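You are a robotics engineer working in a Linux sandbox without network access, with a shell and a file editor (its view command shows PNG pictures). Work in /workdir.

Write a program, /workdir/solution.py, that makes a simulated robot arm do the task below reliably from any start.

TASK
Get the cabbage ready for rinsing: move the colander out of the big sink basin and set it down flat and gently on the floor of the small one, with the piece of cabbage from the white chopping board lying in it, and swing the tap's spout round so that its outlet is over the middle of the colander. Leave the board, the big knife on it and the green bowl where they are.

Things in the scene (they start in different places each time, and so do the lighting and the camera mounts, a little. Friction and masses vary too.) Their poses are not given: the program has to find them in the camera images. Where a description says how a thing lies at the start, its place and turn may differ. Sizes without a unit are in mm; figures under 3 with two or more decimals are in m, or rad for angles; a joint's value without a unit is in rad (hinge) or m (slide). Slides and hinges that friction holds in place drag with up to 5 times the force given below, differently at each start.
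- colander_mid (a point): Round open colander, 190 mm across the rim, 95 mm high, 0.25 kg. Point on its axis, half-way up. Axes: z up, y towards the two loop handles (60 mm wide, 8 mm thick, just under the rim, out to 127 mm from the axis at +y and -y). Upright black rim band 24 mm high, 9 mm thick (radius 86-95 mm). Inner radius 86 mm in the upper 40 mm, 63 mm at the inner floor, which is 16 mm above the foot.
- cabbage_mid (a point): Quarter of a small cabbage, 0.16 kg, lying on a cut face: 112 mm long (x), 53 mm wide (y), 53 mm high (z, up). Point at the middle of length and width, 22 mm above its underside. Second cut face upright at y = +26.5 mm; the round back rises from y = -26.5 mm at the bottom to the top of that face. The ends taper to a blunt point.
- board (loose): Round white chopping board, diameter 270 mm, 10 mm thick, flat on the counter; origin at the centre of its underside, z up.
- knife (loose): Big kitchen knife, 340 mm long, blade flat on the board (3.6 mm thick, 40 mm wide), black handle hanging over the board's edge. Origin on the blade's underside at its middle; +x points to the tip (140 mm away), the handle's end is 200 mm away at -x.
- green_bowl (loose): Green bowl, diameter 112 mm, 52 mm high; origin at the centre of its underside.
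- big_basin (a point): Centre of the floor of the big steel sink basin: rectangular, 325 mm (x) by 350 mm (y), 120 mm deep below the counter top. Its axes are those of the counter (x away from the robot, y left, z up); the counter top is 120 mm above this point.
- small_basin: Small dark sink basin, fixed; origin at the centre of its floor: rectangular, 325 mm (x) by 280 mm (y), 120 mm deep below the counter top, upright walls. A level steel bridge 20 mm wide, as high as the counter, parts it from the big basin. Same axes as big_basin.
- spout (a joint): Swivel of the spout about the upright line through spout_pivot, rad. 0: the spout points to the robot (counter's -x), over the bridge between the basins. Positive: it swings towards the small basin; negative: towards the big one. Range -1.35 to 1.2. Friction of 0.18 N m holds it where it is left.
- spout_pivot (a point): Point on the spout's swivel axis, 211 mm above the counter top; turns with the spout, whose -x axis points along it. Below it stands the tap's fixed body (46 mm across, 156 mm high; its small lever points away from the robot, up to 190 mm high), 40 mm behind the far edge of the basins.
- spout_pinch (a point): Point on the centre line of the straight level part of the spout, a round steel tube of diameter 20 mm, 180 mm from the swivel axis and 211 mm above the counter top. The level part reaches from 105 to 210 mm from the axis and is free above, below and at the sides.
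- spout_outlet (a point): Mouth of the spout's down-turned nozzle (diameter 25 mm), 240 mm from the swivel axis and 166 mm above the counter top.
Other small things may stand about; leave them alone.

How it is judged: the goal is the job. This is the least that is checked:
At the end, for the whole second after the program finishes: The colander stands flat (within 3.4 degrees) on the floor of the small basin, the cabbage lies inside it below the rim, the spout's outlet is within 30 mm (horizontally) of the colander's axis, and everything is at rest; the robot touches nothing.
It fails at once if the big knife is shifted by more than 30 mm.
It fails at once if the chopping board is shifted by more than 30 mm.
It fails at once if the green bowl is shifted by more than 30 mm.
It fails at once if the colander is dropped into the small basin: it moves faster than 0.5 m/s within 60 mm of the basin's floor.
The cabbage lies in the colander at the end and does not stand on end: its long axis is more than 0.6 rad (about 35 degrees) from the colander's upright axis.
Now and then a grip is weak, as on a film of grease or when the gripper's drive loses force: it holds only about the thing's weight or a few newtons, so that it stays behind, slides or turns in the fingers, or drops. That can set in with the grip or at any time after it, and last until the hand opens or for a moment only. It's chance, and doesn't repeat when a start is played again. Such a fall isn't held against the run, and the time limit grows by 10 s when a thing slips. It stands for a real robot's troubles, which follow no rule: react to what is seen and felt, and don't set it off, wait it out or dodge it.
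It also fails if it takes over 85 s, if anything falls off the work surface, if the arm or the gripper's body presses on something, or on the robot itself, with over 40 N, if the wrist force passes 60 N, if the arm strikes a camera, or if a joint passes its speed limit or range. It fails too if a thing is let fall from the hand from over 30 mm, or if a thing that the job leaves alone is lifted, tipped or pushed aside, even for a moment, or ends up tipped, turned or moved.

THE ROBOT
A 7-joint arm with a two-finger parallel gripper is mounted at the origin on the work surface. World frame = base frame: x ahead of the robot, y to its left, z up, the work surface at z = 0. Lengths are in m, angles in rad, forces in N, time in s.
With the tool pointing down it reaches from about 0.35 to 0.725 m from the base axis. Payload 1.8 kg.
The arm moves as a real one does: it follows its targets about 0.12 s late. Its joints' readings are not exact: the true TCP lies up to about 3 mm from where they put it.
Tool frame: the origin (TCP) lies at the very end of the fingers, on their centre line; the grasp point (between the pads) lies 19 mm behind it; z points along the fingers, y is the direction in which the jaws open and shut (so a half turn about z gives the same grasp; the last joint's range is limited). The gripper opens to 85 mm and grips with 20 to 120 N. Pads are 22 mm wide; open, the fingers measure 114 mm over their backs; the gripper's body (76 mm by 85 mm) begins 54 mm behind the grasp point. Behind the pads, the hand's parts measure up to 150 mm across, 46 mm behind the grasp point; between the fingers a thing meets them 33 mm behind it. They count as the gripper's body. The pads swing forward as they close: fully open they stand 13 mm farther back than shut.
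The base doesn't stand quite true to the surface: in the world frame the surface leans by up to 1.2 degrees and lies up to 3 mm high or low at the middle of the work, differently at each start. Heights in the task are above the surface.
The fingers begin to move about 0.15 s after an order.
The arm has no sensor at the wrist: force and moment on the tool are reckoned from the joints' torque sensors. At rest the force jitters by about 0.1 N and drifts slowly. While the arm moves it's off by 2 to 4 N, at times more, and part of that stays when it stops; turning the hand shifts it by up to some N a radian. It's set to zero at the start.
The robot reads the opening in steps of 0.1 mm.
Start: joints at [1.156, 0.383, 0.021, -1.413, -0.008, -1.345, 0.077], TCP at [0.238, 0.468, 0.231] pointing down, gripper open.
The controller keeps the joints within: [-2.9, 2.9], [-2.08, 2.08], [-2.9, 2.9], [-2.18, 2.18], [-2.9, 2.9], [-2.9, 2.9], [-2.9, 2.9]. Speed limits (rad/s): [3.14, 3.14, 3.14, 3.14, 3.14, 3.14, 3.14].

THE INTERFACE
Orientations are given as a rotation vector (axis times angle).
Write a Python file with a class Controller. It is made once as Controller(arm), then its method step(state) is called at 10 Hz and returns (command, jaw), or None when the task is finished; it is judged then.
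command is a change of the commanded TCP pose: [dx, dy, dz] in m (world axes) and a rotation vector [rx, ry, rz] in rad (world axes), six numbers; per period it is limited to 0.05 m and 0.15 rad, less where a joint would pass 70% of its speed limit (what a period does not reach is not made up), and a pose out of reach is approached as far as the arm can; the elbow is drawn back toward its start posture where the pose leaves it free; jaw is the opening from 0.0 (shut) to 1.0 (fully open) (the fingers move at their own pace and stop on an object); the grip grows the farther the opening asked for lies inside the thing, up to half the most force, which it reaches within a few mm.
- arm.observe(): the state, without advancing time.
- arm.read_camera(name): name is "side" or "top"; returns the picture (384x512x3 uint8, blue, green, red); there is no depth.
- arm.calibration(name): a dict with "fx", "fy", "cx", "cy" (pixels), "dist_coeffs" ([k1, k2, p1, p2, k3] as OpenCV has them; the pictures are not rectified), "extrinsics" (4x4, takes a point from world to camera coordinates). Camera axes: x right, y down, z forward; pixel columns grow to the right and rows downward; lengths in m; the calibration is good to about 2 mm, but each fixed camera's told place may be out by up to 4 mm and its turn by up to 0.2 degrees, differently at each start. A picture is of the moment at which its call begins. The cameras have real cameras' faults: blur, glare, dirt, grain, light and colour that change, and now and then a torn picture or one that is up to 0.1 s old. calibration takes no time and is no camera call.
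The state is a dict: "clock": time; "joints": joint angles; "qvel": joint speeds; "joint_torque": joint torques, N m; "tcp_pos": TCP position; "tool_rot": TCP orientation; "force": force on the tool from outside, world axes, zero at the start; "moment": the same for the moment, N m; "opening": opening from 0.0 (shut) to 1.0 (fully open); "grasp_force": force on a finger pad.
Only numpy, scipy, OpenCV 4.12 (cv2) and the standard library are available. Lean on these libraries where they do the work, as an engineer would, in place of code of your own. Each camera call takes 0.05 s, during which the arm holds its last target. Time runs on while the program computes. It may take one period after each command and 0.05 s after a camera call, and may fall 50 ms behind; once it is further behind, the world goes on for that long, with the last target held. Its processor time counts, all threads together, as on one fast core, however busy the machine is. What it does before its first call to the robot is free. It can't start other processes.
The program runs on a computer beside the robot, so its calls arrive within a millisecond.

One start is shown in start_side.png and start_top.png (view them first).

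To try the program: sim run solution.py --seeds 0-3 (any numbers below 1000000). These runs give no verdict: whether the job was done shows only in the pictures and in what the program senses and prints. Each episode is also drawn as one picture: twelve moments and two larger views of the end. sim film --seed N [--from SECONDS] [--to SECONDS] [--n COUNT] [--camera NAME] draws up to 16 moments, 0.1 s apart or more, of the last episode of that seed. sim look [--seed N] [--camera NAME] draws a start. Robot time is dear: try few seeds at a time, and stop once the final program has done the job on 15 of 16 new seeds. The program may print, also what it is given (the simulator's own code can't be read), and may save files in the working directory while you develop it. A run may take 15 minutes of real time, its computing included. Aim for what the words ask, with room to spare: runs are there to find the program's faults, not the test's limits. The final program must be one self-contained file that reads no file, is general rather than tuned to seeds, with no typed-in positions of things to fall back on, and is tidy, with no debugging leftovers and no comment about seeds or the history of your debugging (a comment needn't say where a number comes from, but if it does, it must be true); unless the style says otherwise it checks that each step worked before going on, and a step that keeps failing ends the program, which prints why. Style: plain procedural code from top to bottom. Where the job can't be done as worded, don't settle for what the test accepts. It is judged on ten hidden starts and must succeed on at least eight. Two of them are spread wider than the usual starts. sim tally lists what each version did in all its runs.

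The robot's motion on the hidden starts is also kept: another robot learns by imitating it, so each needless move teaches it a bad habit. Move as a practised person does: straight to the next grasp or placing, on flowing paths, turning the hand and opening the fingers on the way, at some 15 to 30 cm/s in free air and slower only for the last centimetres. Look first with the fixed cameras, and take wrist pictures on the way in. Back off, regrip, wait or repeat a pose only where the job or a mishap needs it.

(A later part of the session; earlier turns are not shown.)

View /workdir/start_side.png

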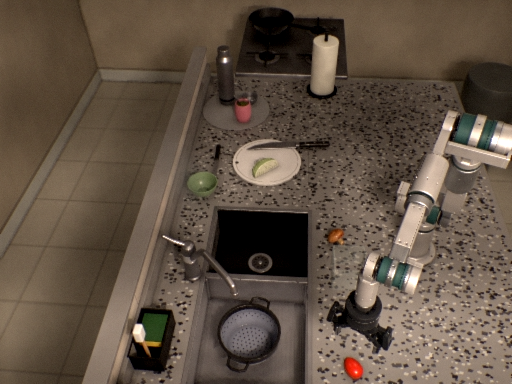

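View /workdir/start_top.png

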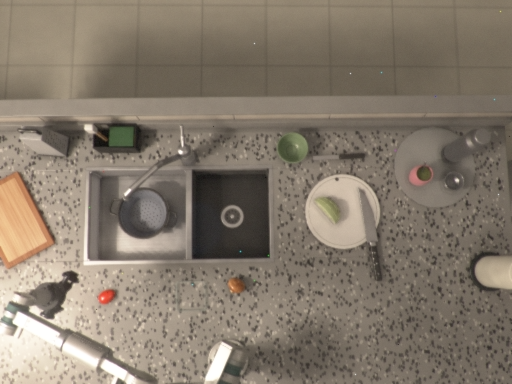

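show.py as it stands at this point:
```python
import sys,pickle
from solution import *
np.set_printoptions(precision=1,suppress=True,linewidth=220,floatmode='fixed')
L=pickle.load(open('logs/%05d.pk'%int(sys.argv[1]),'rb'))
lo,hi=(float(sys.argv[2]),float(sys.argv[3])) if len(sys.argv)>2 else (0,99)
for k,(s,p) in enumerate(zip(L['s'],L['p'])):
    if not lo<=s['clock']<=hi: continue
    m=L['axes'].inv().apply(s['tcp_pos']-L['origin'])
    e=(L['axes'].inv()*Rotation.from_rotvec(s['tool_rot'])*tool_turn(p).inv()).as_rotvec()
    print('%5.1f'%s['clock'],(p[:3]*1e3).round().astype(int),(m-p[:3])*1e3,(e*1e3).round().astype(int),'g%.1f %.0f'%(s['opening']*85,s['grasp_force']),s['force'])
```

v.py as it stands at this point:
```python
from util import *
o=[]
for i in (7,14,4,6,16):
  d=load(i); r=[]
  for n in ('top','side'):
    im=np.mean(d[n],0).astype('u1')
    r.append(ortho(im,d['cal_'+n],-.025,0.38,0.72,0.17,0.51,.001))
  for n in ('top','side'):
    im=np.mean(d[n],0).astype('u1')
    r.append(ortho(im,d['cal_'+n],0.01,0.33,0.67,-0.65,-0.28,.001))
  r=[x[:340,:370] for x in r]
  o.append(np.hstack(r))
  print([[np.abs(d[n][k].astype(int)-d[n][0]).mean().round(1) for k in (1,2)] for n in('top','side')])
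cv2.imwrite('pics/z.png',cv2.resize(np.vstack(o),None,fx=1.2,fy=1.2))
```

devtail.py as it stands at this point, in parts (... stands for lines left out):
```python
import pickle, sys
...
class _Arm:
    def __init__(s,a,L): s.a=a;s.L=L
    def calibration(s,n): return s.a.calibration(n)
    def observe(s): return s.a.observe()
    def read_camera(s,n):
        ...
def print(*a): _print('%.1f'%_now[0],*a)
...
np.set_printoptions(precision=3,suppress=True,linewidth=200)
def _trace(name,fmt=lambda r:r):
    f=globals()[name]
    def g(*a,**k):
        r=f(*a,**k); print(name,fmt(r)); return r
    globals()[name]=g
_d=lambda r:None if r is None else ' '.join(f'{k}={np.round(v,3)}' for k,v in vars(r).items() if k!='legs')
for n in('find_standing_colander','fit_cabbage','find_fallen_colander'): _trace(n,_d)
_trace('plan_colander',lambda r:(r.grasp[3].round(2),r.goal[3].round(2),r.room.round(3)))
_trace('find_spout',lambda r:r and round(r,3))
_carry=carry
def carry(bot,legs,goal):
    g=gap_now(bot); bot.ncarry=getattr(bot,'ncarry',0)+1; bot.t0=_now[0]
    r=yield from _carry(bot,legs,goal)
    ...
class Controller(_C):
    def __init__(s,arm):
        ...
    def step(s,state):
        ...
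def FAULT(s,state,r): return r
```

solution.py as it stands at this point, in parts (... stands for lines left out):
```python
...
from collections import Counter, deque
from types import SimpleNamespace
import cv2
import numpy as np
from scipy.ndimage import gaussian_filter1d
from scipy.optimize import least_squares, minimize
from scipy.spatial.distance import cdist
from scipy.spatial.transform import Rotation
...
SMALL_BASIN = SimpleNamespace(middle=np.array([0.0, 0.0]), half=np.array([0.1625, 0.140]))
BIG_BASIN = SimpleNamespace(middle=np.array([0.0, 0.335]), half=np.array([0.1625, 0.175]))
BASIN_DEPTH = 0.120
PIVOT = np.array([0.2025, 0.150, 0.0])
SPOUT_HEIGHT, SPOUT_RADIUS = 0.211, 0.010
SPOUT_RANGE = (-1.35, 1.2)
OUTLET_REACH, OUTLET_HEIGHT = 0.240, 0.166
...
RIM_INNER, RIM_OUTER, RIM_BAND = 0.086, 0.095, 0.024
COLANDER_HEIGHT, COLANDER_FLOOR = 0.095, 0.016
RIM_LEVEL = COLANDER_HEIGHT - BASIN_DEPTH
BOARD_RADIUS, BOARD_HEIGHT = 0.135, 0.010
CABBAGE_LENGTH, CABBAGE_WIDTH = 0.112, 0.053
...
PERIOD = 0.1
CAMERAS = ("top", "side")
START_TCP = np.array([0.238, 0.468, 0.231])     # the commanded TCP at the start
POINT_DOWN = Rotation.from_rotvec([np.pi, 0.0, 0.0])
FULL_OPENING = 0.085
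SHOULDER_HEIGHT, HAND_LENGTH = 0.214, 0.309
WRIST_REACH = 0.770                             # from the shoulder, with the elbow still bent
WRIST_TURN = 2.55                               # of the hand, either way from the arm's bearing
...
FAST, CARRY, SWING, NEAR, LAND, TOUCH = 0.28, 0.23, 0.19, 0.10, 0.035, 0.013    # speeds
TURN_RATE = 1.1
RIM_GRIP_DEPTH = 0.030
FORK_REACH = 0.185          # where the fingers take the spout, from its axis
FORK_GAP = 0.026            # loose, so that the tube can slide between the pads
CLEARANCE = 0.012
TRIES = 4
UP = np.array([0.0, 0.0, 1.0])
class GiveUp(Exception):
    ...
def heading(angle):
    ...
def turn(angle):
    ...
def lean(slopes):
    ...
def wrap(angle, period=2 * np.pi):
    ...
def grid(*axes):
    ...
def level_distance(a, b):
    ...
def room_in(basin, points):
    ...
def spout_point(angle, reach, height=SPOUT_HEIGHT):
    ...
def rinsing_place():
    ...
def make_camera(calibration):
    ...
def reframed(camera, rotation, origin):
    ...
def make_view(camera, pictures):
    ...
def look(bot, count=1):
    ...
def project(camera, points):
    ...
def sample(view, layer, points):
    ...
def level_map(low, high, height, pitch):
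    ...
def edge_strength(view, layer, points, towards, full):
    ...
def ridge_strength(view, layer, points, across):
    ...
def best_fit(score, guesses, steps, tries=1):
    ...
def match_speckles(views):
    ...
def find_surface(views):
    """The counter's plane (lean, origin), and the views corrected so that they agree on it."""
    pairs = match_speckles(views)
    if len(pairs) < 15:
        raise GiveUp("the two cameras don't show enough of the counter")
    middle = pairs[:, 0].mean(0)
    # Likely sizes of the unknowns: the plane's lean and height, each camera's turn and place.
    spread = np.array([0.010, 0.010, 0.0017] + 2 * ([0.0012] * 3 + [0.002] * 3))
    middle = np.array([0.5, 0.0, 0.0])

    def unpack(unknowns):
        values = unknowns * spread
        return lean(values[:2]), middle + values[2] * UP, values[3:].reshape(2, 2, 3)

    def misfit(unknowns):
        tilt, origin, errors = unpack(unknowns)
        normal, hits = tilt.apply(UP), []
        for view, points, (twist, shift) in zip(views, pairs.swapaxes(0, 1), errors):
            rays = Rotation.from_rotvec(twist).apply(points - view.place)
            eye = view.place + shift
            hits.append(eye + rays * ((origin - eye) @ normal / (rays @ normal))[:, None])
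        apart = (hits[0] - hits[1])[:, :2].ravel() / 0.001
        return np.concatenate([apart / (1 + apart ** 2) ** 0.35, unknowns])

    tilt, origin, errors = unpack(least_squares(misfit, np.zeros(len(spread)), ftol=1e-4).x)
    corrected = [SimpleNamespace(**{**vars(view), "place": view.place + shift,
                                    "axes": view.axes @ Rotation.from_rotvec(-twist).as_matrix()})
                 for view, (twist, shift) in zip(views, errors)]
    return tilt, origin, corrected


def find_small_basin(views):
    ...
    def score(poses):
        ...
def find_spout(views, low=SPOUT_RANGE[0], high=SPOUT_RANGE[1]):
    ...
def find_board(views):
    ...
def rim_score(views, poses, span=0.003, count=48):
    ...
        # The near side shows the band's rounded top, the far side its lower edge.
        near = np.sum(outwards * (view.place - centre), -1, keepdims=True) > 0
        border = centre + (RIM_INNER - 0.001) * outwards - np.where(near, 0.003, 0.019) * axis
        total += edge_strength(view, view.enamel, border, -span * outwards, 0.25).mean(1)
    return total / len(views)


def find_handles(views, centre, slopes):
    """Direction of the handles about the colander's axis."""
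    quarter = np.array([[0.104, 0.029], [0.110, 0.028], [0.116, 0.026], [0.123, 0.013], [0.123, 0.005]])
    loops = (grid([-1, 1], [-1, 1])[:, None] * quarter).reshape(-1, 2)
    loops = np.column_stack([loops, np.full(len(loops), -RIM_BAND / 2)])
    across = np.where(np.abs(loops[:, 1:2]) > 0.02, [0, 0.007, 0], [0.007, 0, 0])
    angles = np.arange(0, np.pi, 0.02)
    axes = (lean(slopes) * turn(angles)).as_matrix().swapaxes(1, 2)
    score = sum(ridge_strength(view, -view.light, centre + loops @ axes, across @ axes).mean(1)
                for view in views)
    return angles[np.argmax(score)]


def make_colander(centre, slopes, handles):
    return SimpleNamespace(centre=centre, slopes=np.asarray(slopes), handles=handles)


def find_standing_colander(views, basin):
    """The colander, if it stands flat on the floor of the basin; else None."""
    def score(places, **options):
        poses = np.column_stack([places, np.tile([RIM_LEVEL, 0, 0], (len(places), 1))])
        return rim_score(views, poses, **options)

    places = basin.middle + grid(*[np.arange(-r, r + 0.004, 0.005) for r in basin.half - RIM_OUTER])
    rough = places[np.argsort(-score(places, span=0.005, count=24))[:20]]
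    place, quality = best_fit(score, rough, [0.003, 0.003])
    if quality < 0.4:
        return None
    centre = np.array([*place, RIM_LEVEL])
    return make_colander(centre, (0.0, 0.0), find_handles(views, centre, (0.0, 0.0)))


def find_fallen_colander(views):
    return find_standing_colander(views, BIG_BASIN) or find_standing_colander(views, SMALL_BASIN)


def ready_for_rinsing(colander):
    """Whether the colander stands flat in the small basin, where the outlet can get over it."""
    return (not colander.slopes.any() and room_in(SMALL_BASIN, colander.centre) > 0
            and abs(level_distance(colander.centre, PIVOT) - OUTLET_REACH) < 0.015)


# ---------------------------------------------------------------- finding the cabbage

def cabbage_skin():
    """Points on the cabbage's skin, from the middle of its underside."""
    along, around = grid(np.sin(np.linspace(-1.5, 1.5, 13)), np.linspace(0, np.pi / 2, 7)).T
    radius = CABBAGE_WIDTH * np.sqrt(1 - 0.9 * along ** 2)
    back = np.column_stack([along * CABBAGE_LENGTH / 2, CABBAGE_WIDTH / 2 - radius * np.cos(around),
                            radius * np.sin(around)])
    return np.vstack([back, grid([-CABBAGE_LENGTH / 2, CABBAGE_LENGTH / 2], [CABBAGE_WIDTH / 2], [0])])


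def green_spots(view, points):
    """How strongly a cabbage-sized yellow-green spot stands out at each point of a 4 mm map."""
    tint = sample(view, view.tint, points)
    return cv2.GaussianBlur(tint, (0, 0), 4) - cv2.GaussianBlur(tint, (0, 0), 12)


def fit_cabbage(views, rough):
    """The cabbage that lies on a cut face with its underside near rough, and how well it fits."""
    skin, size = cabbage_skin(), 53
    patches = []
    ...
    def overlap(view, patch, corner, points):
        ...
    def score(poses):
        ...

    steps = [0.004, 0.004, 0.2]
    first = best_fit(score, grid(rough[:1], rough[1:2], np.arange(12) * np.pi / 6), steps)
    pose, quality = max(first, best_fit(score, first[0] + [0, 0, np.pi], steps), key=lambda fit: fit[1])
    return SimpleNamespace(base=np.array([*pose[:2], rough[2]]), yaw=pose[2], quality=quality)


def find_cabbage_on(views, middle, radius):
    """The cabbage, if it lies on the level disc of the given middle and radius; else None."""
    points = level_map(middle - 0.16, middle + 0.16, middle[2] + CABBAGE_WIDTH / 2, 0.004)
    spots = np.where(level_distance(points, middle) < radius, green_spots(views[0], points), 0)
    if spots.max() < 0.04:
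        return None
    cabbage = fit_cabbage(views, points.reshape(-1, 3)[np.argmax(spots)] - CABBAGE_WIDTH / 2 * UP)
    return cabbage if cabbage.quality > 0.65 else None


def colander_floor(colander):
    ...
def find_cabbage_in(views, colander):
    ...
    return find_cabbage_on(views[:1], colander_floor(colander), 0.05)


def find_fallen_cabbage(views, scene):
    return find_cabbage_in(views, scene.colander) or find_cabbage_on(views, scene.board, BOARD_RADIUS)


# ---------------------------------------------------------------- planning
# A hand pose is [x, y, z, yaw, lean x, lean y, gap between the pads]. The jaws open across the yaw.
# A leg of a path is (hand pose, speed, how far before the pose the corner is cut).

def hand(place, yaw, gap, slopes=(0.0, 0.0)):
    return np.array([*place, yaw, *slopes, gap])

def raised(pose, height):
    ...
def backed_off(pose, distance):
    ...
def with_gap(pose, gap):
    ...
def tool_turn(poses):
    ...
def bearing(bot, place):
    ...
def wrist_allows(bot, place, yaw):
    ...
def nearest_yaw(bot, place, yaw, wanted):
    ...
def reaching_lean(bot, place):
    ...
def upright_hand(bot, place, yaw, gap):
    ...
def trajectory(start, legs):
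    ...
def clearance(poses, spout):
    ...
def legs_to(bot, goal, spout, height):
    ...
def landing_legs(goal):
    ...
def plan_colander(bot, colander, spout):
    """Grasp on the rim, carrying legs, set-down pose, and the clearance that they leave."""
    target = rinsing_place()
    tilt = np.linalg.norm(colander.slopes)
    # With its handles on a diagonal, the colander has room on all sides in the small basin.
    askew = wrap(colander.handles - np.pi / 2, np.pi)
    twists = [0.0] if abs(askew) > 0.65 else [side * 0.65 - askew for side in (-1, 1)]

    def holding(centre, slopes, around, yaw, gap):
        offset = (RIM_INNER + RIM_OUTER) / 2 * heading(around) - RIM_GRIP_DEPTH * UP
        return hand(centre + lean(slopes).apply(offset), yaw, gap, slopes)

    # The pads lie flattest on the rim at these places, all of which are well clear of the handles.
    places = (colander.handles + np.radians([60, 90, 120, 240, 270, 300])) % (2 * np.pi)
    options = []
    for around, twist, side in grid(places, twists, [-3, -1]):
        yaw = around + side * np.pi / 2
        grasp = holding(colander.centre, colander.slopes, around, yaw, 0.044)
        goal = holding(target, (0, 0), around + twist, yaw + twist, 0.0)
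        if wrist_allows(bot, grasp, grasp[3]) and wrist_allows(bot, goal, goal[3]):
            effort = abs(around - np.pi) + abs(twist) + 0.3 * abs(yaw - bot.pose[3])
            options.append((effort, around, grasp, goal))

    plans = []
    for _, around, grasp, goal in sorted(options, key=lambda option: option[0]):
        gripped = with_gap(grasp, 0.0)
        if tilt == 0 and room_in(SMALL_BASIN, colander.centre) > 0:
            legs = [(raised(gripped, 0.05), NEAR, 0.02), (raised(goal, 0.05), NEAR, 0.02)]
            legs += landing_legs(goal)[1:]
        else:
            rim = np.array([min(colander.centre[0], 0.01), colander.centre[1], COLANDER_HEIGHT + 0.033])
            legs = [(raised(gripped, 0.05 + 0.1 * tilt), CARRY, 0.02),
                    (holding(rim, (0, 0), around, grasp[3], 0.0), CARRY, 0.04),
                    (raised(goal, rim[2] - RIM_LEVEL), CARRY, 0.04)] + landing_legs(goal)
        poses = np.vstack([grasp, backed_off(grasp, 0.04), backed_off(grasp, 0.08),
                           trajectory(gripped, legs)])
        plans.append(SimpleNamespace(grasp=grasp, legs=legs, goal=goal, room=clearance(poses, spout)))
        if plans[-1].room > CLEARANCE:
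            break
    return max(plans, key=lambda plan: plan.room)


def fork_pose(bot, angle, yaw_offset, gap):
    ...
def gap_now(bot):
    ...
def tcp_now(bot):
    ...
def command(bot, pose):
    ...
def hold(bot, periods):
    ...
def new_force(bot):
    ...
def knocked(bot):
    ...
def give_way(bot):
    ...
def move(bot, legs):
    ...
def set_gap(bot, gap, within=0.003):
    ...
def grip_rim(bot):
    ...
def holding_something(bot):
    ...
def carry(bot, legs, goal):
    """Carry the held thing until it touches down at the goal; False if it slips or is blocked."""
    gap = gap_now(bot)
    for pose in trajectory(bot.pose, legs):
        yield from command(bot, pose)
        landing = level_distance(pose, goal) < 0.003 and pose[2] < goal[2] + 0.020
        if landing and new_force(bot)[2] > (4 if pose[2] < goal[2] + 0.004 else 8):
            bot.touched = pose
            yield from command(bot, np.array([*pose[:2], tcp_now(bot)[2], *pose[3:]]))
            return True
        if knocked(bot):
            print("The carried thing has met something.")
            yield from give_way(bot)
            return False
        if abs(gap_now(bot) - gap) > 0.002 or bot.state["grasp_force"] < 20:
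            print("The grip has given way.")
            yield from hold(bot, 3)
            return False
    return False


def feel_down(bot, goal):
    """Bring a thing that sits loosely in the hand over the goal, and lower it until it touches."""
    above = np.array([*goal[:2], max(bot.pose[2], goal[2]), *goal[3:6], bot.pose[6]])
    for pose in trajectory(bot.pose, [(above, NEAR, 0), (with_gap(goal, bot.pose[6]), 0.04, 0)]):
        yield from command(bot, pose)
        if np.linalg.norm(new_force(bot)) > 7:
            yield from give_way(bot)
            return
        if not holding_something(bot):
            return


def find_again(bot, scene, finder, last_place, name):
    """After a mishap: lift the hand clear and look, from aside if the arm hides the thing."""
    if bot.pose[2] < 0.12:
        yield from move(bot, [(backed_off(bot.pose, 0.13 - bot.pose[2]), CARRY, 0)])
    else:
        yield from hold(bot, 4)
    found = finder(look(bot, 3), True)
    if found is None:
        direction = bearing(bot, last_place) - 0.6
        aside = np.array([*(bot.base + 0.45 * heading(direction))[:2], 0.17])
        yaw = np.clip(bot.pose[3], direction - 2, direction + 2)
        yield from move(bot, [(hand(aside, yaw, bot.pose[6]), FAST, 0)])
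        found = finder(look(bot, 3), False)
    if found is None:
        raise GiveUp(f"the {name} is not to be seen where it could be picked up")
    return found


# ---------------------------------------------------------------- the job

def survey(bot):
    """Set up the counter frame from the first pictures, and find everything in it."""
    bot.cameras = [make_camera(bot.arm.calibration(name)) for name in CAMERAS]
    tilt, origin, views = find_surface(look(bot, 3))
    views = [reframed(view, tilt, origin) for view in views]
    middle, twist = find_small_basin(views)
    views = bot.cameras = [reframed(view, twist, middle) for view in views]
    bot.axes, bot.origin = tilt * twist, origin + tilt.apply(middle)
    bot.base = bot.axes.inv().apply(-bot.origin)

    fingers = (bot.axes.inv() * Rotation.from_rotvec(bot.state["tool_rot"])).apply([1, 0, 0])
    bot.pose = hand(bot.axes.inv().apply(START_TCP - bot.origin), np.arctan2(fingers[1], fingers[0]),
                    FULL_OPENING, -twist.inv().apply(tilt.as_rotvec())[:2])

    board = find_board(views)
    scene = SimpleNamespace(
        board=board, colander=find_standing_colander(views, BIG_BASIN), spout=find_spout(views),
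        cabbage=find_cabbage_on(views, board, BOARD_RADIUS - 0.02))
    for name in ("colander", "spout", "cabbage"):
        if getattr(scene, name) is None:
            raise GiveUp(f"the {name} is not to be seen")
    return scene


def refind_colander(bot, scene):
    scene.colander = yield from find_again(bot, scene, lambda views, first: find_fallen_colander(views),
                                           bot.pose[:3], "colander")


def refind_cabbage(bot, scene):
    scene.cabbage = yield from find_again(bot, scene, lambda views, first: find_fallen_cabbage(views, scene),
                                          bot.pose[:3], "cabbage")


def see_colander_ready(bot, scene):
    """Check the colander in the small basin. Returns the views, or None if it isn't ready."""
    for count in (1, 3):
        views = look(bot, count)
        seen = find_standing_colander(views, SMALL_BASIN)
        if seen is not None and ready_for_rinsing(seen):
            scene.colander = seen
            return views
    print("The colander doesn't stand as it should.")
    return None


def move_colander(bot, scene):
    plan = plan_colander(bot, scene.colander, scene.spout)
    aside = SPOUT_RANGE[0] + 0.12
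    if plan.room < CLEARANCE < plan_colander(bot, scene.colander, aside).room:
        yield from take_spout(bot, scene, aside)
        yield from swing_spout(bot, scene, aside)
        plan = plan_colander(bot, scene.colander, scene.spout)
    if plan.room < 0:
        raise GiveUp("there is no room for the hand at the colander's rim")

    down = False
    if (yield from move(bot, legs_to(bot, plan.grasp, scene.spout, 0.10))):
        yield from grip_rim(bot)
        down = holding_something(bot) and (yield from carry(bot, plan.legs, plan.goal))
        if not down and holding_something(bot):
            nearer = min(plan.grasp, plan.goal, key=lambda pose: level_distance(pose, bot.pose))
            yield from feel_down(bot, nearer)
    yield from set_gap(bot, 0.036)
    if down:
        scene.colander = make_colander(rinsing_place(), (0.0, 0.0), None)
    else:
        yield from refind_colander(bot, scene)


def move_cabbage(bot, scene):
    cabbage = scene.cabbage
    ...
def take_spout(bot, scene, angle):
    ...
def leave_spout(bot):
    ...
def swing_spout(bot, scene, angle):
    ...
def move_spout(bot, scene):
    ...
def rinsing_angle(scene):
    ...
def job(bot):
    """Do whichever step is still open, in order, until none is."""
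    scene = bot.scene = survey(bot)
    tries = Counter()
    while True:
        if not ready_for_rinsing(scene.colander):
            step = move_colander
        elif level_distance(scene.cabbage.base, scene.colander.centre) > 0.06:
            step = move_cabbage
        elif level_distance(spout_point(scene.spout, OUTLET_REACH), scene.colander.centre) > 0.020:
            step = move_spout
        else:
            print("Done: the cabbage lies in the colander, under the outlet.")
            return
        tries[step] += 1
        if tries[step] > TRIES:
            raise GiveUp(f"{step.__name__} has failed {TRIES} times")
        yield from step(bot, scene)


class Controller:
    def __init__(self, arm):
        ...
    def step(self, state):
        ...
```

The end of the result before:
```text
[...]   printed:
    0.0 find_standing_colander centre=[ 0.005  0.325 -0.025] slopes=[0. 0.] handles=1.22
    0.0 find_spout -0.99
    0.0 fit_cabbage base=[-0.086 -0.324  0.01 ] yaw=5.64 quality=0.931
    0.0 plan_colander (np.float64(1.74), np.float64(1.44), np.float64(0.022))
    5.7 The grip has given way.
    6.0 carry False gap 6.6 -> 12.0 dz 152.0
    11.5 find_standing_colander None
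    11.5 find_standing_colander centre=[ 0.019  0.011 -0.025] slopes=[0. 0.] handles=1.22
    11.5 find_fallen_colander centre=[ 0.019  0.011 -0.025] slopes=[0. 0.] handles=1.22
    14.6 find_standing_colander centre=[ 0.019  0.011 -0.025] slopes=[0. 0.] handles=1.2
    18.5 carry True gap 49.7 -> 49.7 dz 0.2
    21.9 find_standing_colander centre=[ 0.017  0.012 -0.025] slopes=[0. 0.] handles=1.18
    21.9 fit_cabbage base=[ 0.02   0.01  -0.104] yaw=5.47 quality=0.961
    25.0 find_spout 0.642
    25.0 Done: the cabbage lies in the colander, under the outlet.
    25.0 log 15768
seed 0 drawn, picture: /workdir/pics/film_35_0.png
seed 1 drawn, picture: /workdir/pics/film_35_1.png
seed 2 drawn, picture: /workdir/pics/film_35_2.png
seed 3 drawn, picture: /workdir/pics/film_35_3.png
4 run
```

```bash
cd /workdir; cat > sheet.py <<'E'
import sys,pickle,cv2,numpy as np
rows=[]
for f in sys.argv[1:]:
    L=pickle.load(open('logs/%05d.pk'%int(f),'rb'));G={}
    for k,n,im in L['pics']: G.setdefault(k,{})[n]=im
    ks=sorted(G)[1:4]
    r=[]
    for k in ks:
        for n,(y,x) in(('top',(130,90)),('side',(175,160))):
            a=cv2.resize(G[k][n][y:y+180,x:x+200],None,fx=1.6,fy=1.6,interpolation=2); a=(255*(a/255)**.7).astype('u1');cv2.putText(a,f'{f} {k}',(3,15),0,.5,(0,0,255));r.append(a)
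    while len(r)<6:r.append(np.zeros((288,320,3),'u1'))
    rows.append(np.hstack(r))
cv2.imwrite('pics/z.png',np.vstack(rows))
E
python3 sheet.py 47673 76358 47941 15768; sim film --seed 1 --from 5.0 --to 7.2 --n 12 --camera side; python3 show.py 47941 14.5 16.6
```

View /workdir/pics/z.png

View /workdir/pics/film_35_2.png

```text
picture: /workdir/pics/part_1_1.png
 14.5 [-27 -35  -9] [ 4.6  0.5 30.1] [ -3 -12  12] g43.9 0 [-2.4 -1.5  0.1]
 14.6 [-27 -35 -26] [ 4.7  0.9 24.6] [ -2 -10  -6] g44.0 0 [-0.6 -0.2  0.0]
 14.7 [-27 -35 -38] [ 4.1  0.6 18.6] [ -2  -8 -10] g44.0 0 [-1.3 -1.1 -1.3]
 14.8 [-27 -35 -47] [ 3.7  0.7 14.6] [ -2  -7 -11] g44.0 0 [-2.4 -1.6 -0.9]
 14.9 [-27 -35 -52] [ 2.4  0.9 10.1] [ 0 -5 -9] g44.0 0 [-1.7 -1.2 -0.9]
 15.0 [-27 -35 -55] [1.1 0.6 5.3] [ 0 -2 -7] g44.0 0 [-2.9 -0.3 -0.1]
 15.1 [-27 -35 -55] [0.5 0.3 2.2] [ 0 -1 -6] g44.0 0 [-3.3 -0.1  0.1]
 15.2 [-27 -35 -55] [0.2 0.0 0.9] [ 0 -1 -6] g44.0 0 [-3.1 -0.2  0.4]
 15.3 [-27 -35 -55] [-0.5 -0.0 -0.2] [ 0  1 -6] g38.1 0 [-2.8  0.1  0.2]
 15.4 [-27 -35 -55] [-1.1 -0.1 -1.2] [ 0  3 -6] g23.3 0 [-2.4  0.1  0.7]
 15.5 [-27 -35 -55] [-1.9 -0.9 -1.5] [0 5 2] g13.1 0 [-3.0  0.8  1.5]
 15.6 [-27 -35 -55] [-1.9 -0.5 -1.1] [0 5 1] g11.6 11 [-4.5  0.8  1.0]
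 15.7 [-27 -35 -55] [-2.6  1.1 -1.1] [1 6 4] g10.2 22 [-5.8  0.7  0.4]
 15.8 [-27 -35 -55] [-3.1  1.4 -0.9] [1 8 6] g9.4 39 [-8.1  1.7  1.1]
 15.9 [-27 -35 -55] [-3.4  1.5 -0.8] [0 9 8] g8.9 53 [-9.1  2.3  1.7]
 16.0 [-27 -35 -55] [-3.7  1.7 -0.8] [1 9 9] g8.8 56 [-9.5  2.2  2.4]
 16.1 [-27 -35 -55] [-3.7  1.8 -0.8] [1 9 9] g8.8 56 [-9.4  2.3  2.4]
 16.2 [-27 -35 -55] [-3.7  1.8 -0.8] [1 9 9] g8.8 56 [-9.4  2.2  2.3]
 16.3 [-27 -35 -54] [-2.4  1.0 -2.0] [ 1  5 -6] g11.9 1 [-5.6  0.8 -0.5]
 16.4 [-27 -35 -54] [-2.9 -1.3 -0.5] [-2  6  4] g9.0 55 [-10.7   2.4   2.0]
 16.5 [-27 -35 -54] [-3.6 -1.9 -0.3] [-7  9 11] g8.7 57 [-9.4  1.1  1.8]
```

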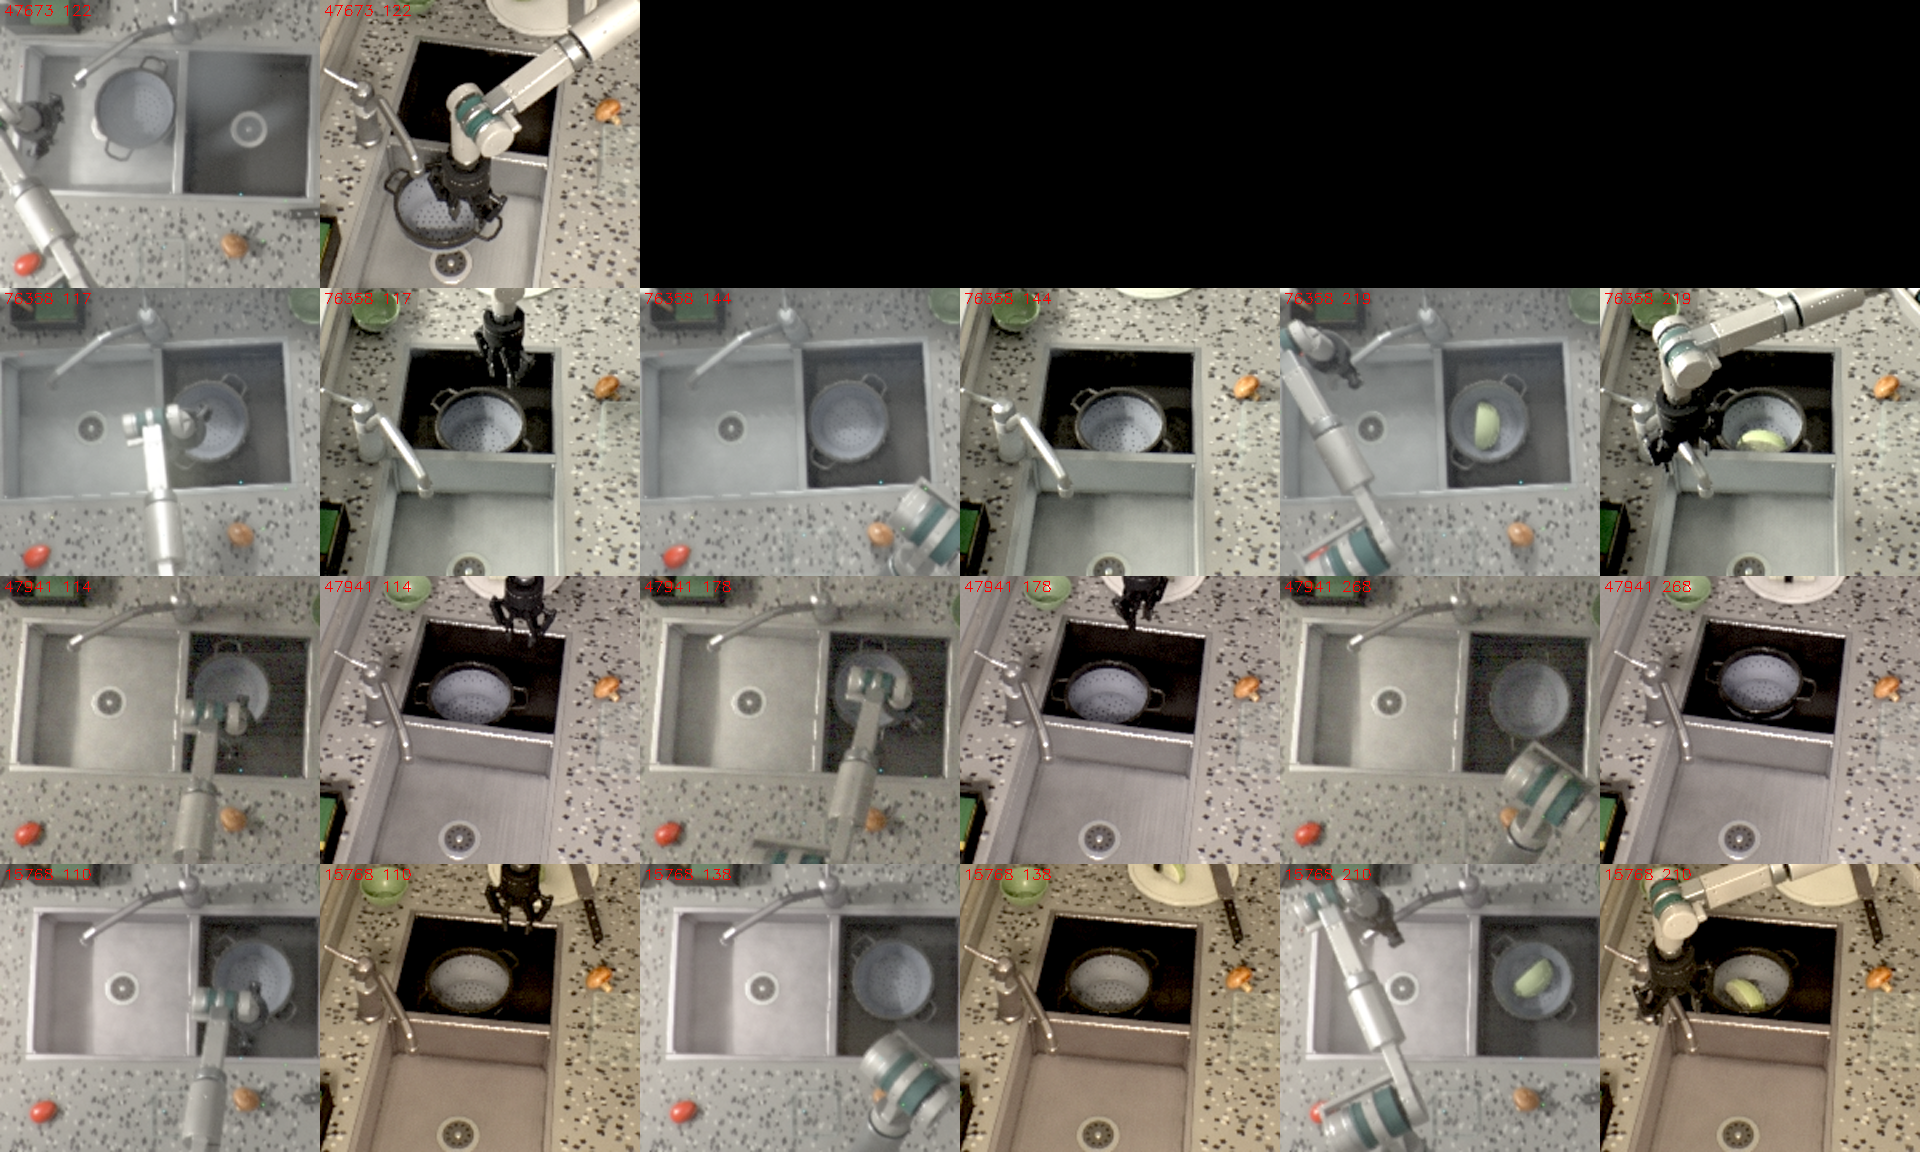

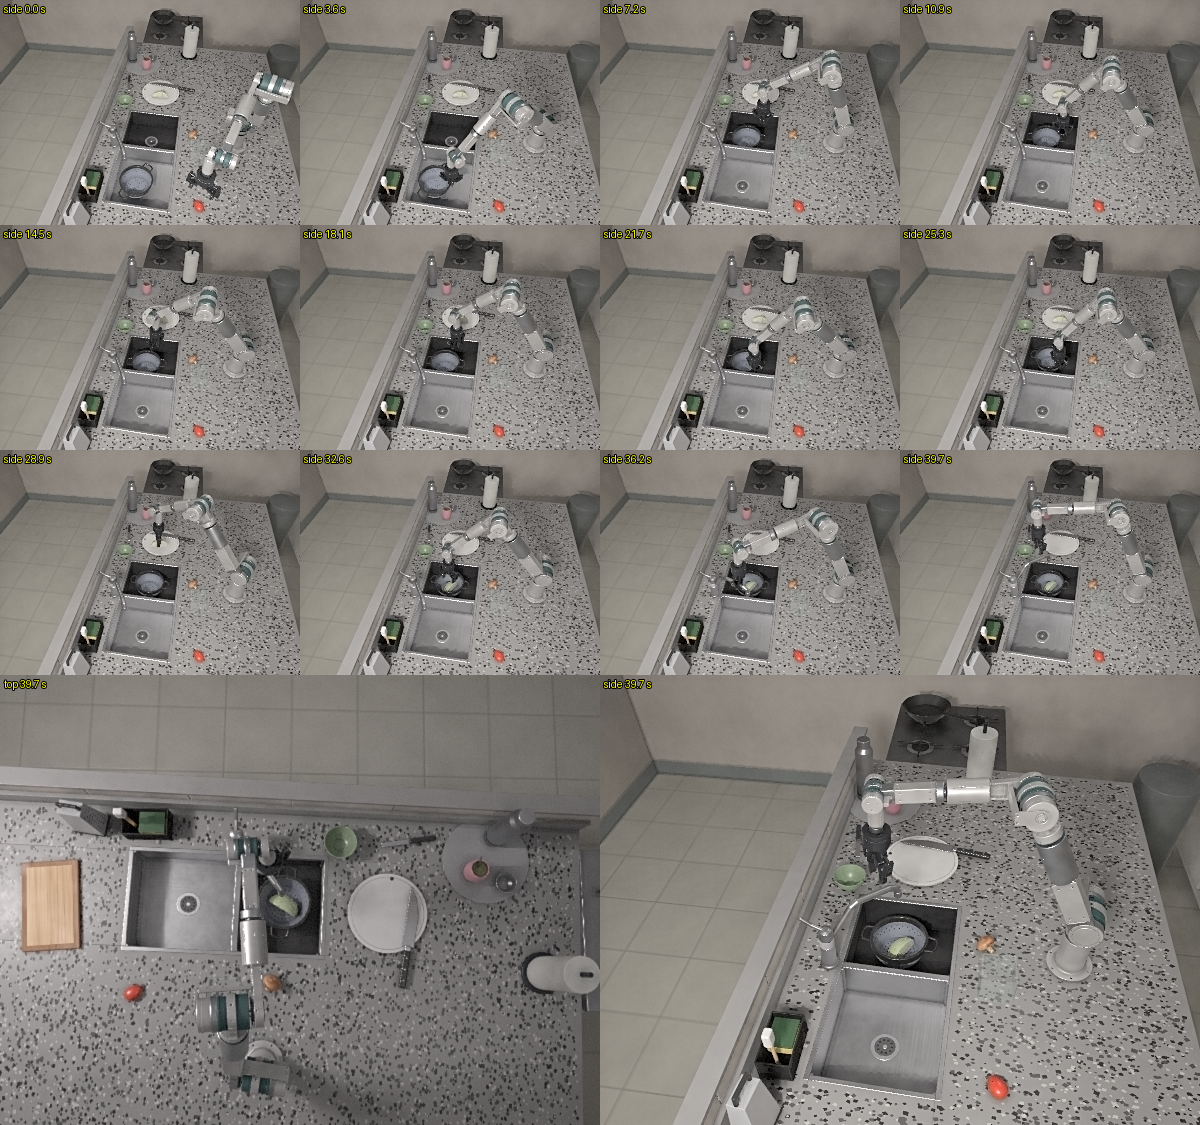

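```bash
cd /workdir; python3 - <<'E'
s=open('solution.py').read()
def rep(a,b):
    global s
    assert s.count(a)==1,(s.count(a),a); s=s.replace(a,b)
def between(a,b,new):
    global s
    i=s.index(a);j=s.index(b,i); s=s[:i]+new+s[j:]
rep('''    middle = pairs[:, 0].mean(0)
''','')
rep('''    middle = np.array([0.5, 0.0, 0.0])
''','''    middle = np.array([0.5, 0.0, 0.0])      # of the arm's work area, where the height is best known
''')
between("def find_handles","def ready_for_rinsing",'''def find_handles(views, centre, slopes):
    """Direction of the handles about the colander's axis."""
    quarter = [[0.104, 0.029], [0.110, 0.028], [0.116, 0.026], [0.123, 0.013], [0.123, 0.005]]
    loops = (grid([-1, 1], [-1, 1])[:, None] * quarter).reshape(-1, 2)
    loops = np.column_stack([loops, np.full(len(loops), -RIM_BAND / 2)])
    across = np.where(np.abs(loops[:, 1:2]) > 0.02, [0, 0.007, 0], [0.007, 0, 0])
    angles = np.arange(0, np.pi, 0.02)
    axes = (lean(slopes) * turn(angles)).as_matrix().swapaxes(1, 2)
    points, across = centre + loops @ axes, across @ axes
    # The wire is lighter than the small basin and darker than everything else.
    score = sum(np.where(room_in(SMALL_BASIN, points) > 0,
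                         ridge_strength(view, view.light, points, across),
                         ridge_strength(view, -view.light, points, across)).mean(1) for view in views)
    return angles[np.argmax(score)]


def make_colander(views, pose, quality):
    return SimpleNamespace(centre=pose[:3], slopes=pose[3:], quality=quality,
                           handles=find_handles(views, pose[:3], pose[3:]))


def fit_standing_colander(views, basin):
    """The best fit of a colander that stands flat on the floor of the basin."""
    def standing(places):
        return np.column_stack([places, np.tile([RIM_LEVEL, 0, 0], (len(places), 1))])

    places = basin.middle + grid(*[np.arange(-r, r + 0.004, 0.005) for r in basin.half - RIM_OUTER])
    rough = places[np.argsort(-rim_score(views, standing(places), 0.005, 24))[:20]]
    place, quality = best_fit(lambda p: rim_score(views, standing(p)), rough, [0.003, 0.003])
    return make_colander(views, standing([place])[0], quality)


def fit_leaning_colander(views):
    """The best fit of a colander at any lean, anywhere in the sink, by a narrowing random search."""
    random = np.random.default_rng(0)
    poses = random.uniform([-0.10, -0.08, RIM_LEVEL - 0.01, -0.9, -0.9], [0.10, 0.45, 0.11, 0.9, 0.9],
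                           (90000, 5))
    for span, count, keep in ((0.014, 12, 500), (0.009, 16, 200), (0.006, 24, 50), (0.004, 32, 10)):
        scores = np.concatenate([rim_score(views, part, span, count)
                                 for part in np.array_split(poses, 10)])
        best = poses[np.argsort(-scores)[:keep]]
        jitter = random.normal(0, 0.6 * span * np.array([1, 1, 1, 12, 12]), (30, keep, 5))
        poses = np.vstack([best, *(best + jitter)])
    pose, quality = best_fit(lambda p: rim_score(views, p), poses, [0.003] * 3 + [0.04] * 2, tries=2)
    return make_colander(views, pose, quality)


def find_fallen_colander(views):
    """The colander, wherever it has come to rest in the sink; None if it isn't plain to see."""
    colander = max((fit_standing_colander(views, basin) for basin in (BIG_BASIN, SMALL_BASIN)),
                   key=lambda fit: fit.quality)
    leaning = fit_leaning_colander(views)
    if np.linalg.norm(leaning.slopes) > 0.1 and leaning.quality > colander.quality + 0.06:
        colander = leaning
    return colander if colander.quality > RIM_SEEN else None


''')
rep("TRIES = 4\n","TRIES = 4\nRIM_SEEN, CABBAGE_SEEN = 0.4, 0.62      # least scores of a fit that is believed\n")
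between("def find_cabbage_on","# ---------------------------------------------------------------- planning",'''def find_cabbage_on(views, middle, radius, before=None):
    """The cabbage, if it lies on the level disc of the given middle and radius; else None.

    Whatever is green in the view before is taken to be something else.
    """
    points = level_map(middle - radius - 0.06, middle + radius + 0.06,
                       middle[2] + CABBAGE_WIDTH / 2, 0.004)
    spots = green_spots(views[0], points) * (level_distance(points, middle) < radius)
    if before is not None:
        spots *= green_spots(before, points) < 0.025
    if spots.max() < 0.04:
        return None
    cabbage = fit_cabbage(views, points.reshape(-1, 3)[np.argmax(spots)] - CABBAGE_WIDTH / 2 * UP)
    return cabbage if cabbage.quality > CABBAGE_SEEN else None


def colander_floor(colander):
    return colander.centre - (COLANDER_HEIGHT - COLANDER_FLOOR) * UP


def find_cabbage_in(views, colander):
    """The cabbage, if the top camera shows it lying in the standing colander; else None."""
    return find_cabbage_on(views[:1], colander_floor(colander), 0.05)


def find_fallen_cabbage(views, scene):
    """The cabbage, if it lies in the colander, on the board or on the counter; else None."""
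    cabbage = find_cabbage_in(views, scene.colander)
    if cabbage and level_distance(cabbage.base, scene.colander.centre) < 0.05:
        return cabbage
    cabbage = find_cabbage_on(views, scene.board, BOARD_RADIUS + 0.02)
    if cabbage and level_distance(cabbage.base, scene.board) < BOARD_RADIUS + 0.01:
        return cabbage
    cabbage = find_cabbage_on(views, scene.board * [0.5, 0.7, 0], 0.30, before=scene.first_view)
    return cabbage if cabbage and room_in(SMALL_BASIN, cabbage.base) < 0 else None


''')
rep('''    askew = wrap(colander.handles - np.pi / 2, np.pi)
    twists = [0.0] if abs(askew) > 0.65 else [side * 0.65 - askew for side in (-1, 1)]
''','''    askew = wrap(colander.handles - np.pi / 2, np.pi)
    twists = [diagonal - askew for diagonal in (0.65, -0.65, np.pi - 0.65, 0.65 - np.pi)]
    if abs(askew) > 0.65:
        twists.append(0.0)
''')
between("    # The pads lie flattest","    plans = []",'''    # Places on the rim, from a handle: the pads lie flattest at the first three.
    options = []
    for degrees, half, twist, side in grid([60, 90, 120, 45, 135], [0, np.pi], twists, [-3, -1, 1]):
        around = (colander.handles + np.radians(degrees) + half) % (2 * np.pi)
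        yaw = around + side * np.pi / 2
        grasp = holding(colander.centre, colander.slopes, around, yaw, 0.044)
        goal = holding(target, (0, 0), around + twist, yaw + twist, 0.0)
        if wrist_allows(bot, grasp, grasp[3]) and wrist_allows(bot, goal, goal[3]):
            effort = abs(around - np.pi) + abs(twist) + 0.3 * abs(yaw - bot.pose[3])
            options.append((effort + (2 if degrees % 30 else 0), around, grasp, goal))

''')
rep("            bot.touched = pose\n","")
between("def feel_down","# ---------------------------------------------------------------- the job",'''def feel_down(bot, goal):
    """Bring a thing that sits loosely in the hand over the goal, and lower it until it touches."""
    above = np.array([*goal[:2], max(bot.pose[2], goal[2]), *goal[3:6], bot.pose[6]])
    for lowering in (False, True):
        leg = (raised(bot.pose, goal[2] - bot.pose[2]), LAND, 0) if lowering else (above, NEAR, 0)
        for pose in trajectory(bot.pose, [leg]):
            yield from command(bot, pose)
            if not holding_something(bot):
                return
            if (new_force(bot)[2] if lowering else np.linalg.norm(new_force(bot))) > 7:
                yield from give_way(bot)
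                break


def lift_clear(bot):
    """After a mishap: take the hand out of the way upwards, while things come to rest."""
    if bot.pose[2] < 0.11:
        yield from move(bot, [(backed_off(bot.pose, 0.13 - bot.pose[2]), CARRY, 0)])
    yield from hold(bot, 3)


def step_aside(bot):
    """Swing the arm to the right, where it hides neither the sink nor what was under the hand."""
    direction = max(min(bearing(bot, bot.pose), bearing(bot, rinsing_place())) - 0.75, -1.45)
    place = np.array([*(bot.base + 0.45 * heading(direction))[:2], max(bot.pose[2], 0.17)])
    yaw = np.clip(bot.pose[3], direction - 2.2, direction + 2.2)
    yield from move(bot, [(hand(place, yaw, bot.pose[6]), FAST, 0)])


''')
between("    board = find_board(views)","def move_colander",'''    board = find_board(views)
    scene = SimpleNamespace(
        first_view=views[0], board=board, spout=find_spout(views),
        colander=fit_standing_colander(views, BIG_BASIN),
        cabbage=find_cabbage_on(views, board, BOARD_RADIUS - 0.02))
    for name, seen in (("colander", scene.colander.quality > RIM_SEEN),
                       ("spout", scene.spout is not None), ("cabbage", scene.cabbage is not None)):
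        if not seen:
            raise GiveUp(f"the {name} is not to be seen")
    return scene


def refind_colander(bot, scene):
    yield from lift_clear(bot)
    views = look(bot, 3)
    colander = fit_standing_colander(views, BIG_BASIN)
    if colander.quality < RIM_SEEN or room_in(BIG_BASIN, colander.centre) < 0.11:
        colander = find_fallen_colander(views)
    if colander is None or colander.quality < (0.6 if colander.slopes.any() else 0.5):
        yield from step_aside(bot)
        views = look(bot, 3)
        colander = find_fallen_colander(views)
    if colander is None:
        raise GiveUp("the colander is not to be seen in a pose from which it could be picked up")
    scene.colander = colander


def refind_cabbage(bot, scene):
    yield from lift_clear(bot)
    # From the side, the board can be seen under the lifted hand.
    cabbage = find_cabbage_on(look(bot, 3)[1:], scene.board, BOARD_RADIUS - 0.02)
    if cabbage is None or cabbage.quality < 0.88:
        yield from step_aside(bot)
        cabbage = find_fallen_cabbage(look(bot, 3), scene)
    if cabbage is None:
        raise GiveUp("the cabbage is not to be seen in a place from which it could be picked up")
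    scene.cabbage = cabbage


def see_colander_ready(bot, scene):
    """Check that the colander stands where it was left. Returns the views, or None if it doesn't."""
    for count in (1, 3):
        views = look(bot, count)
        seen = fit_standing_colander(views, SMALL_BASIN)
        if (seen.quality > RIM_SEEN and ready_for_rinsing(seen)
                and level_distance(seen.centre, scene.colander.centre) < 0.022):
            scene.colander = seen
            return views
    print("The colander doesn't stand where it was left.")
    return None


''')
rep("OUTLET_REACH) < 0.015)","OUTLET_REACH) < 0.017)")
rep("if plan.room < CLEARANCE < plan_colander(bot, scene.colander, aside).room:","if plan.room < CLEARANCE and plan_colander(bot, scene.colander, aside).room > plan.room + 0.005:")
rep("scene.colander = make_colander(rinsing_place(), (0.0, 0.0), None)","scene.colander = SimpleNamespace(centre=rinsing_place(), slopes=np.zeros(2))")
rep("scene.colander.centre) > 0.020:","scene.colander.centre) > 0.021:")
open('solution.py','w').write(s)
d=open('devtail.py').read()
d=d.replace("('find_standing_colander','fit_cabbage','find_fallen_colander')","('fit_standing_colander','fit_cabbage','fit_leaning_colander')")
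open('devtail.py','w').write(d)
E
cat > fault1.py <<'E'
def FAULT(s,state,r):
    b=s.bot
    kind,y={47673:(1,.30),76358:(1,.245),47941:(1,.22),15768:(2,-.20),87926:(2,-.10),14917:(2,-.33)}[s.id]
    if getattr(b,'ncarry',0)==kind and not hasattr(s,'t') and (b.pose[1]<y if kind==1 else b.pose[1]>y) and b.pose[2]>.04: s.t=state['clock']
    if hasattr(s,'t') and state['clock']<s.t+(.35 if kind==1 else .15): return r[0],(.016 if kind==1 else .06)/.085
    return r
E
cat solution.py devtail.py fault1.py > dev.py; sim run dev.py --seeds 0-5 | grep -v "^    0.0 f"
```

```text
seed 0: ran (27.92 s, 0.82 s of it while the program computed)
  peaks (forces smoothed over 0.04 s; joint_speed as a share of its limit): {'wrist_N': 14.68, 'joint_speed': 0.52}
  printed:
    0.0 plan_colander (np.float64(1.3), np.float64(1.7), np.float64(0.029))
    5.1 The grip has given way.
    5.4 carry False gap 6.7 -> 16.0 dz 153.3
    6.8 fit_standing_colander centre=[ 0.006  0.258 -0.025] slopes=[0. 0.] quality=0.449 handles=1.96
    6.8 fit_standing_colander centre=[ 0.006  0.258 -0.025] slopes=[0. 0.] quality=0.449 handles=1.96
    6.8 fit_standing_colander centre=[-0.033 -0.021 -0.025] slopes=[0. 0.] quality=0.171 handles=1.66
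    6.8 fit_leaning_colander centre=[ 0.004  0.26  -0.013] slopes=[-0.151 -0.059] quality=0.611 handles=1.98
    6.8 plan_colander (np.float64(1.46), np.float64(1.7), np.float64(0.019))
    13.3 carry True gap 6.7 -> 6.5 dz 5.2
    16.4 fit_standing_colander centre=[ 0.014 -0.006 -0.025] slopes=[0. 0.] quality=0.711 handles=2.2
    20.2 carry True gap 50.3 -> 50.2 dz 1.7
    23.5 fit_standing_colander centre=[ 0.013 -0.011 -0.025] slopes=[0. 0.] quality=0.597 handles=2.22
    23.5 fit_cabbage base=[ 0.014 -0.003 -0.104] yaw=3.302 quality=0.949
    26.5 find_spout 0.703
    26.5 Done: the cabbage lies in the colander, under the outlet.
    26.5 log 47673
seed 1: ran (33.11 s, 0.61 s of it while the program computed)
  peaks (forces smoothed over 0.04 s; joint_speed as a share of its limit): {'wrist_N': 12.75, 'joint_speed': 0.5}
  printed:
    0.0 plan_colander (np.float64(1.46), np.float64(0.92), np.float64(0.026))
    4.8 The grip has given way.
    5.1 carry False gap 6.6 -> 16.0 dz 153.1
    6.5 fit_standing_colander centre=[ 0.     0.278 -0.025] slopes=[0. 0.] quality=0.415 handles=1.58
    9.1 fit_standing_colander centre=[ 0.001  0.276 -0.025] slopes=[0. 0.] quality=0.491 handles=1.42
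    9.1 fit_standing_colander centre=[-0.054  0.015 -0.025] slopes=[0. 0.] quality=0.196 handles=0.44
    9.1 fit_leaning_colander centre=[-0.     0.278 -0.014] slopes=[-0.236 -0.027] quality=0.751 handles=1.52
    9.1 plan_colander (np.float64(1.52), np.float64(0.92), np.float64(0.018))
    17.6 carry True gap 6.6 -> 6.4 dz 0.3
    21.2 fit_standing_colander centre=[ 0.011  0.001 -0.025] slopes=[0. 0.] quality=0.741 handles=0.94
    25.3 carry True gap 49.6 -> 49.5 dz 1.8
    28.7 fit_standing_colander centre=[ 0.008  0.001 -0.025] slopes=[0. 0.] quality=0.634 handles=0.98
    28.7 fit_cabbage base=[ 0.009  0.007 -0.104] yaw=-0.096 quality=0.97
    31.7 find_spout 0.613
    31.7 Done: the cabbage lies in the colander, under the outlet.
    31.7 log 76358
seed 2: ran (33.87 s, 1.07 s of it while the program computed)
  peaks (forces smoothed over 0.04 s; joint_speed as a share of its limit): {'wrist_N': 12.2, 'joint_speed': 0.54}
  printed:
    0.0 plan_colander (np.float64(1.6), np.float64(1.44), np.float64(0.029))
    5.3 The grip has given way.
    5.6 carry False gap 6.7 -> 16.0 dz 153.3
    7.0 fit_standing_colander centre=[-0.029  0.254 -0.025] slopes=[0. 0.] quality=0.444 handles=2.88
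    7.0 fit_standing_colander centre=[-0.029  0.254 -0.025] slopes=[0. 0.] quality=0.444 handles=2.88
    7.0 fit_standing_colander centre=[-0.047 -0.028 -0.025] slopes=[0. 0.] quality=0.298 handles=1.84
    7.0 fit_leaning_colander centre=[-0.034  0.295  0.036] slopes=[ 0.06  -0.012] quality=0.464 handles=2.86
    9.8 fit_standing_colander centre=[-0.028  0.258 -0.025] slopes=[0. 0.] quality=0.711 handles=2.84
    9.8 fit_standing_colander centre=[ 0.04   0.007 -0.025] slopes=[0. 0.] quality=0.22 handles=1.7
    9.8 fit_leaning_colander centre=[-0.028  0.258 -0.024] slopes=[0.005 0.011] quality=0.715 handles=2.84
    9.8 plan_colander (np.float64(0.22), np.float64(1.44), np.float64(0.029))
    19.0 carry True gap 6.7 -> 6.8 dz -0.8
    22.1 fit_standing_colander centre=[ 0.02  -0.008 -0.025] slopes=[0. 0.] quality=0.769 handles=0.9
    25.9 carry True gap 49.9 -> 49.9 dz 0.0
    29.3 fit_standing_colander centre=[ 0.021 -0.008 -0.025] slopes=[0. 0.] quality=0.74 handles=0.92
    29.3 fit_cabbage base=[ 0.02   0.001 -0.104] yaw=5.822 quality=0.889
    32.5 find_spout 0.748
    32.5 Done: the cabbage lies in the colander, under the outlet.
    32.5 log 47941
seed 3: ran (42.97 s, 0.67 s of it while the program computed)
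  peaks (forces smoothed over 0.04 s; joint_speed as a share of its limit): {'wrist_N': 30.53, 'joint_speed': 0.83}
  printed:
    0.0 plan_colander (np.float64(1.74), np.float64(1.44), np.float64(0.022))
    7.6 carry True gap 6.6 -> 6.4 dz -1.2
    11.3 fit_standing_colander centre=[ 0.016  0.003 -0.025] slopes=[0. 0.] quality=0.781 handles=0.92
    12.7 The grip has given way.
    13.0 carry False gap 49.7 -> 39.4 dz 169.6
    16.3 fit_cabbage base=[-0.057 -0.178  0.01 ] yaw=5.532 quality=0.932
    16.3 fit_cabbage base=[-0.056 -0.181  0.   ] yaw=5.573 quality=0.906
    18.9 fit_standing_colander centre=[ 0.016  0.003 -0.025] slopes=[0. 0.] quality=0.789 handles=0.92
    19.3 The carried thing has met something.
    19.7 carry False gap 49.1 -> 48.9 dz 108.9
    24.8 fit_cabbage base=[-0.063 -0.183  0.01 ] yaw=5.577 quality=0.934
    24.8 fit_cabbage base=[-0.061 -0.186  0.   ] yaw=5.585 quality=0.919
    27.5 fit_standing_colander centre=[ 0.016  0.002 -0.025] slopes=[0. 0.] quality=0.774 handles=0.92
    27.9 The carried thing has met something.
    28.3 carry False gap 49.1 -> 50.6 dz 109.5
    33.0 fit_cabbage base=[-0.061 -0.187  0.01 ] yaw=5.582 quality=0.941
    33.0 fit_cabbage base=[-0.06  -0.191  0.   ] yaw=5.603 quality=0.927
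    35.7 fit_standing_colander centre=[ 0.016  0.002 -0.025] slopes=[0. 0.] quality=0.785 handles=0.92
    36.1 The carried thing has met something.
    36.5 carry False gap 49.0 -> 48.7 dz 109.4
    41.2 fit_cabbage base=[-0.065 -0.19   0.01 ] yaw=5.636 quality=0.938
    41.2 fit_cabbage base=[-0.064 -0.192  0.   ] yaw=5.671 quality=0.923
    41.2 Stopping: move_cabbage has failed 4 times.
    41.2 log 15768
seed 4: ran (19.04 s, 0.34 s of it while the program computed)
  peaks (forces smoothed over 0.04 s; joint_speed as a share of its limit): {'wrist_N': 11.86, 'joint_speed': 0.33}
  printed:
    0.0 plan_colander (np.float64(1.74), np.float64(1.44), np.float64(0.029))
    7.6 carry True gap 6.7 -> 6.5 dz 0.3
    11.2 fit_standing_colander centre=[ 0.012 -0.001 -0.025] slopes=[0. 0.] quality=0.717 handles=0.92
    13.6 The grip has given way.
    13.9 carry False gap 50.2 -> 39.4 dz 169.3
    17.3 fit_cabbage base=[-0.015 -0.085  0.   ] yaw=7.512 quality=0.646
    17.3 Stopping: the cabbage is not to be seen in a place from which it could be picked up.
    17.3 log 87926
seed 5: ran (35.63 s, 0.23 s of it while the program computed)
  peaks (forces smoothed over 0.04 s; joint_speed as a share of its limit): {'wrist_N': 9.96, 'joint_speed': 0.51}
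  printed:
    0.0 plan_colander (np.float64(1.6), np.float64(1.44), np.float64(0.018))
    4.2 The grip has given way.
    4.5 carry False gap 6.7 -> 0.0 dz 77.1
    6.0 fit_standing_colander centre=[-0.024  0.311 -0.025] slopes=[0. 0.] quality=0.611 handles=1.1
    6.0 plan_colander (np.float64(0.58), np.float64(1.7), np.float64(0.029))
    9.5 The grip has given way.
    9.8 carry False gap 6.7 -> 7.1 dz 13.8
    12.8 fit_standing_colander centre=[-0.024  0.312 -0.025] slopes=[0. 0.] quality=0.548 handles=1.08
    12.8 plan_colander (np.float64(0.56), np.float64(1.7), np.float64(0.029))
    19.5 carry True gap 6.7 -> 6.5 dz 0.5
    23.6 fit_standing_colander centre=[ 0.014  0.    -0.025] slopes=[0. 0.] quality=0.708 handles=2.2
    27.8 carry True gap 50.1 -> 50.1 dz -1.1
    31.2 fit_standing_colander centre=[ 0.014  0.001 -0.025] slopes=[0. 0.] quality=0.657 handles=2.2
    31.2 fit_cabbage base=[ 0.018 -0.001 -0.104] yaw=5.421 quality=0.972
    34.2 find_spout 0.661
    34.2 Done: the cabbage lies in the colander, under the outlet.
    34.2 log 14917
seed 0 drawn, picture: /workdir/pics/film_41_0.png
seed 1 drawn, picture: /workdir/pics/film_41_1.png
seed 2 drawn, picture: /workdir/pics/film_41_2.png
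seed 3 drawn, picture: /workdir/pics/film_41_3.png
seed 4 drawn, picture: /workdir/pics/film_41_4.png
seed 5 drawn, picture: /workdir/pics/film_41_5.png
6 run
```

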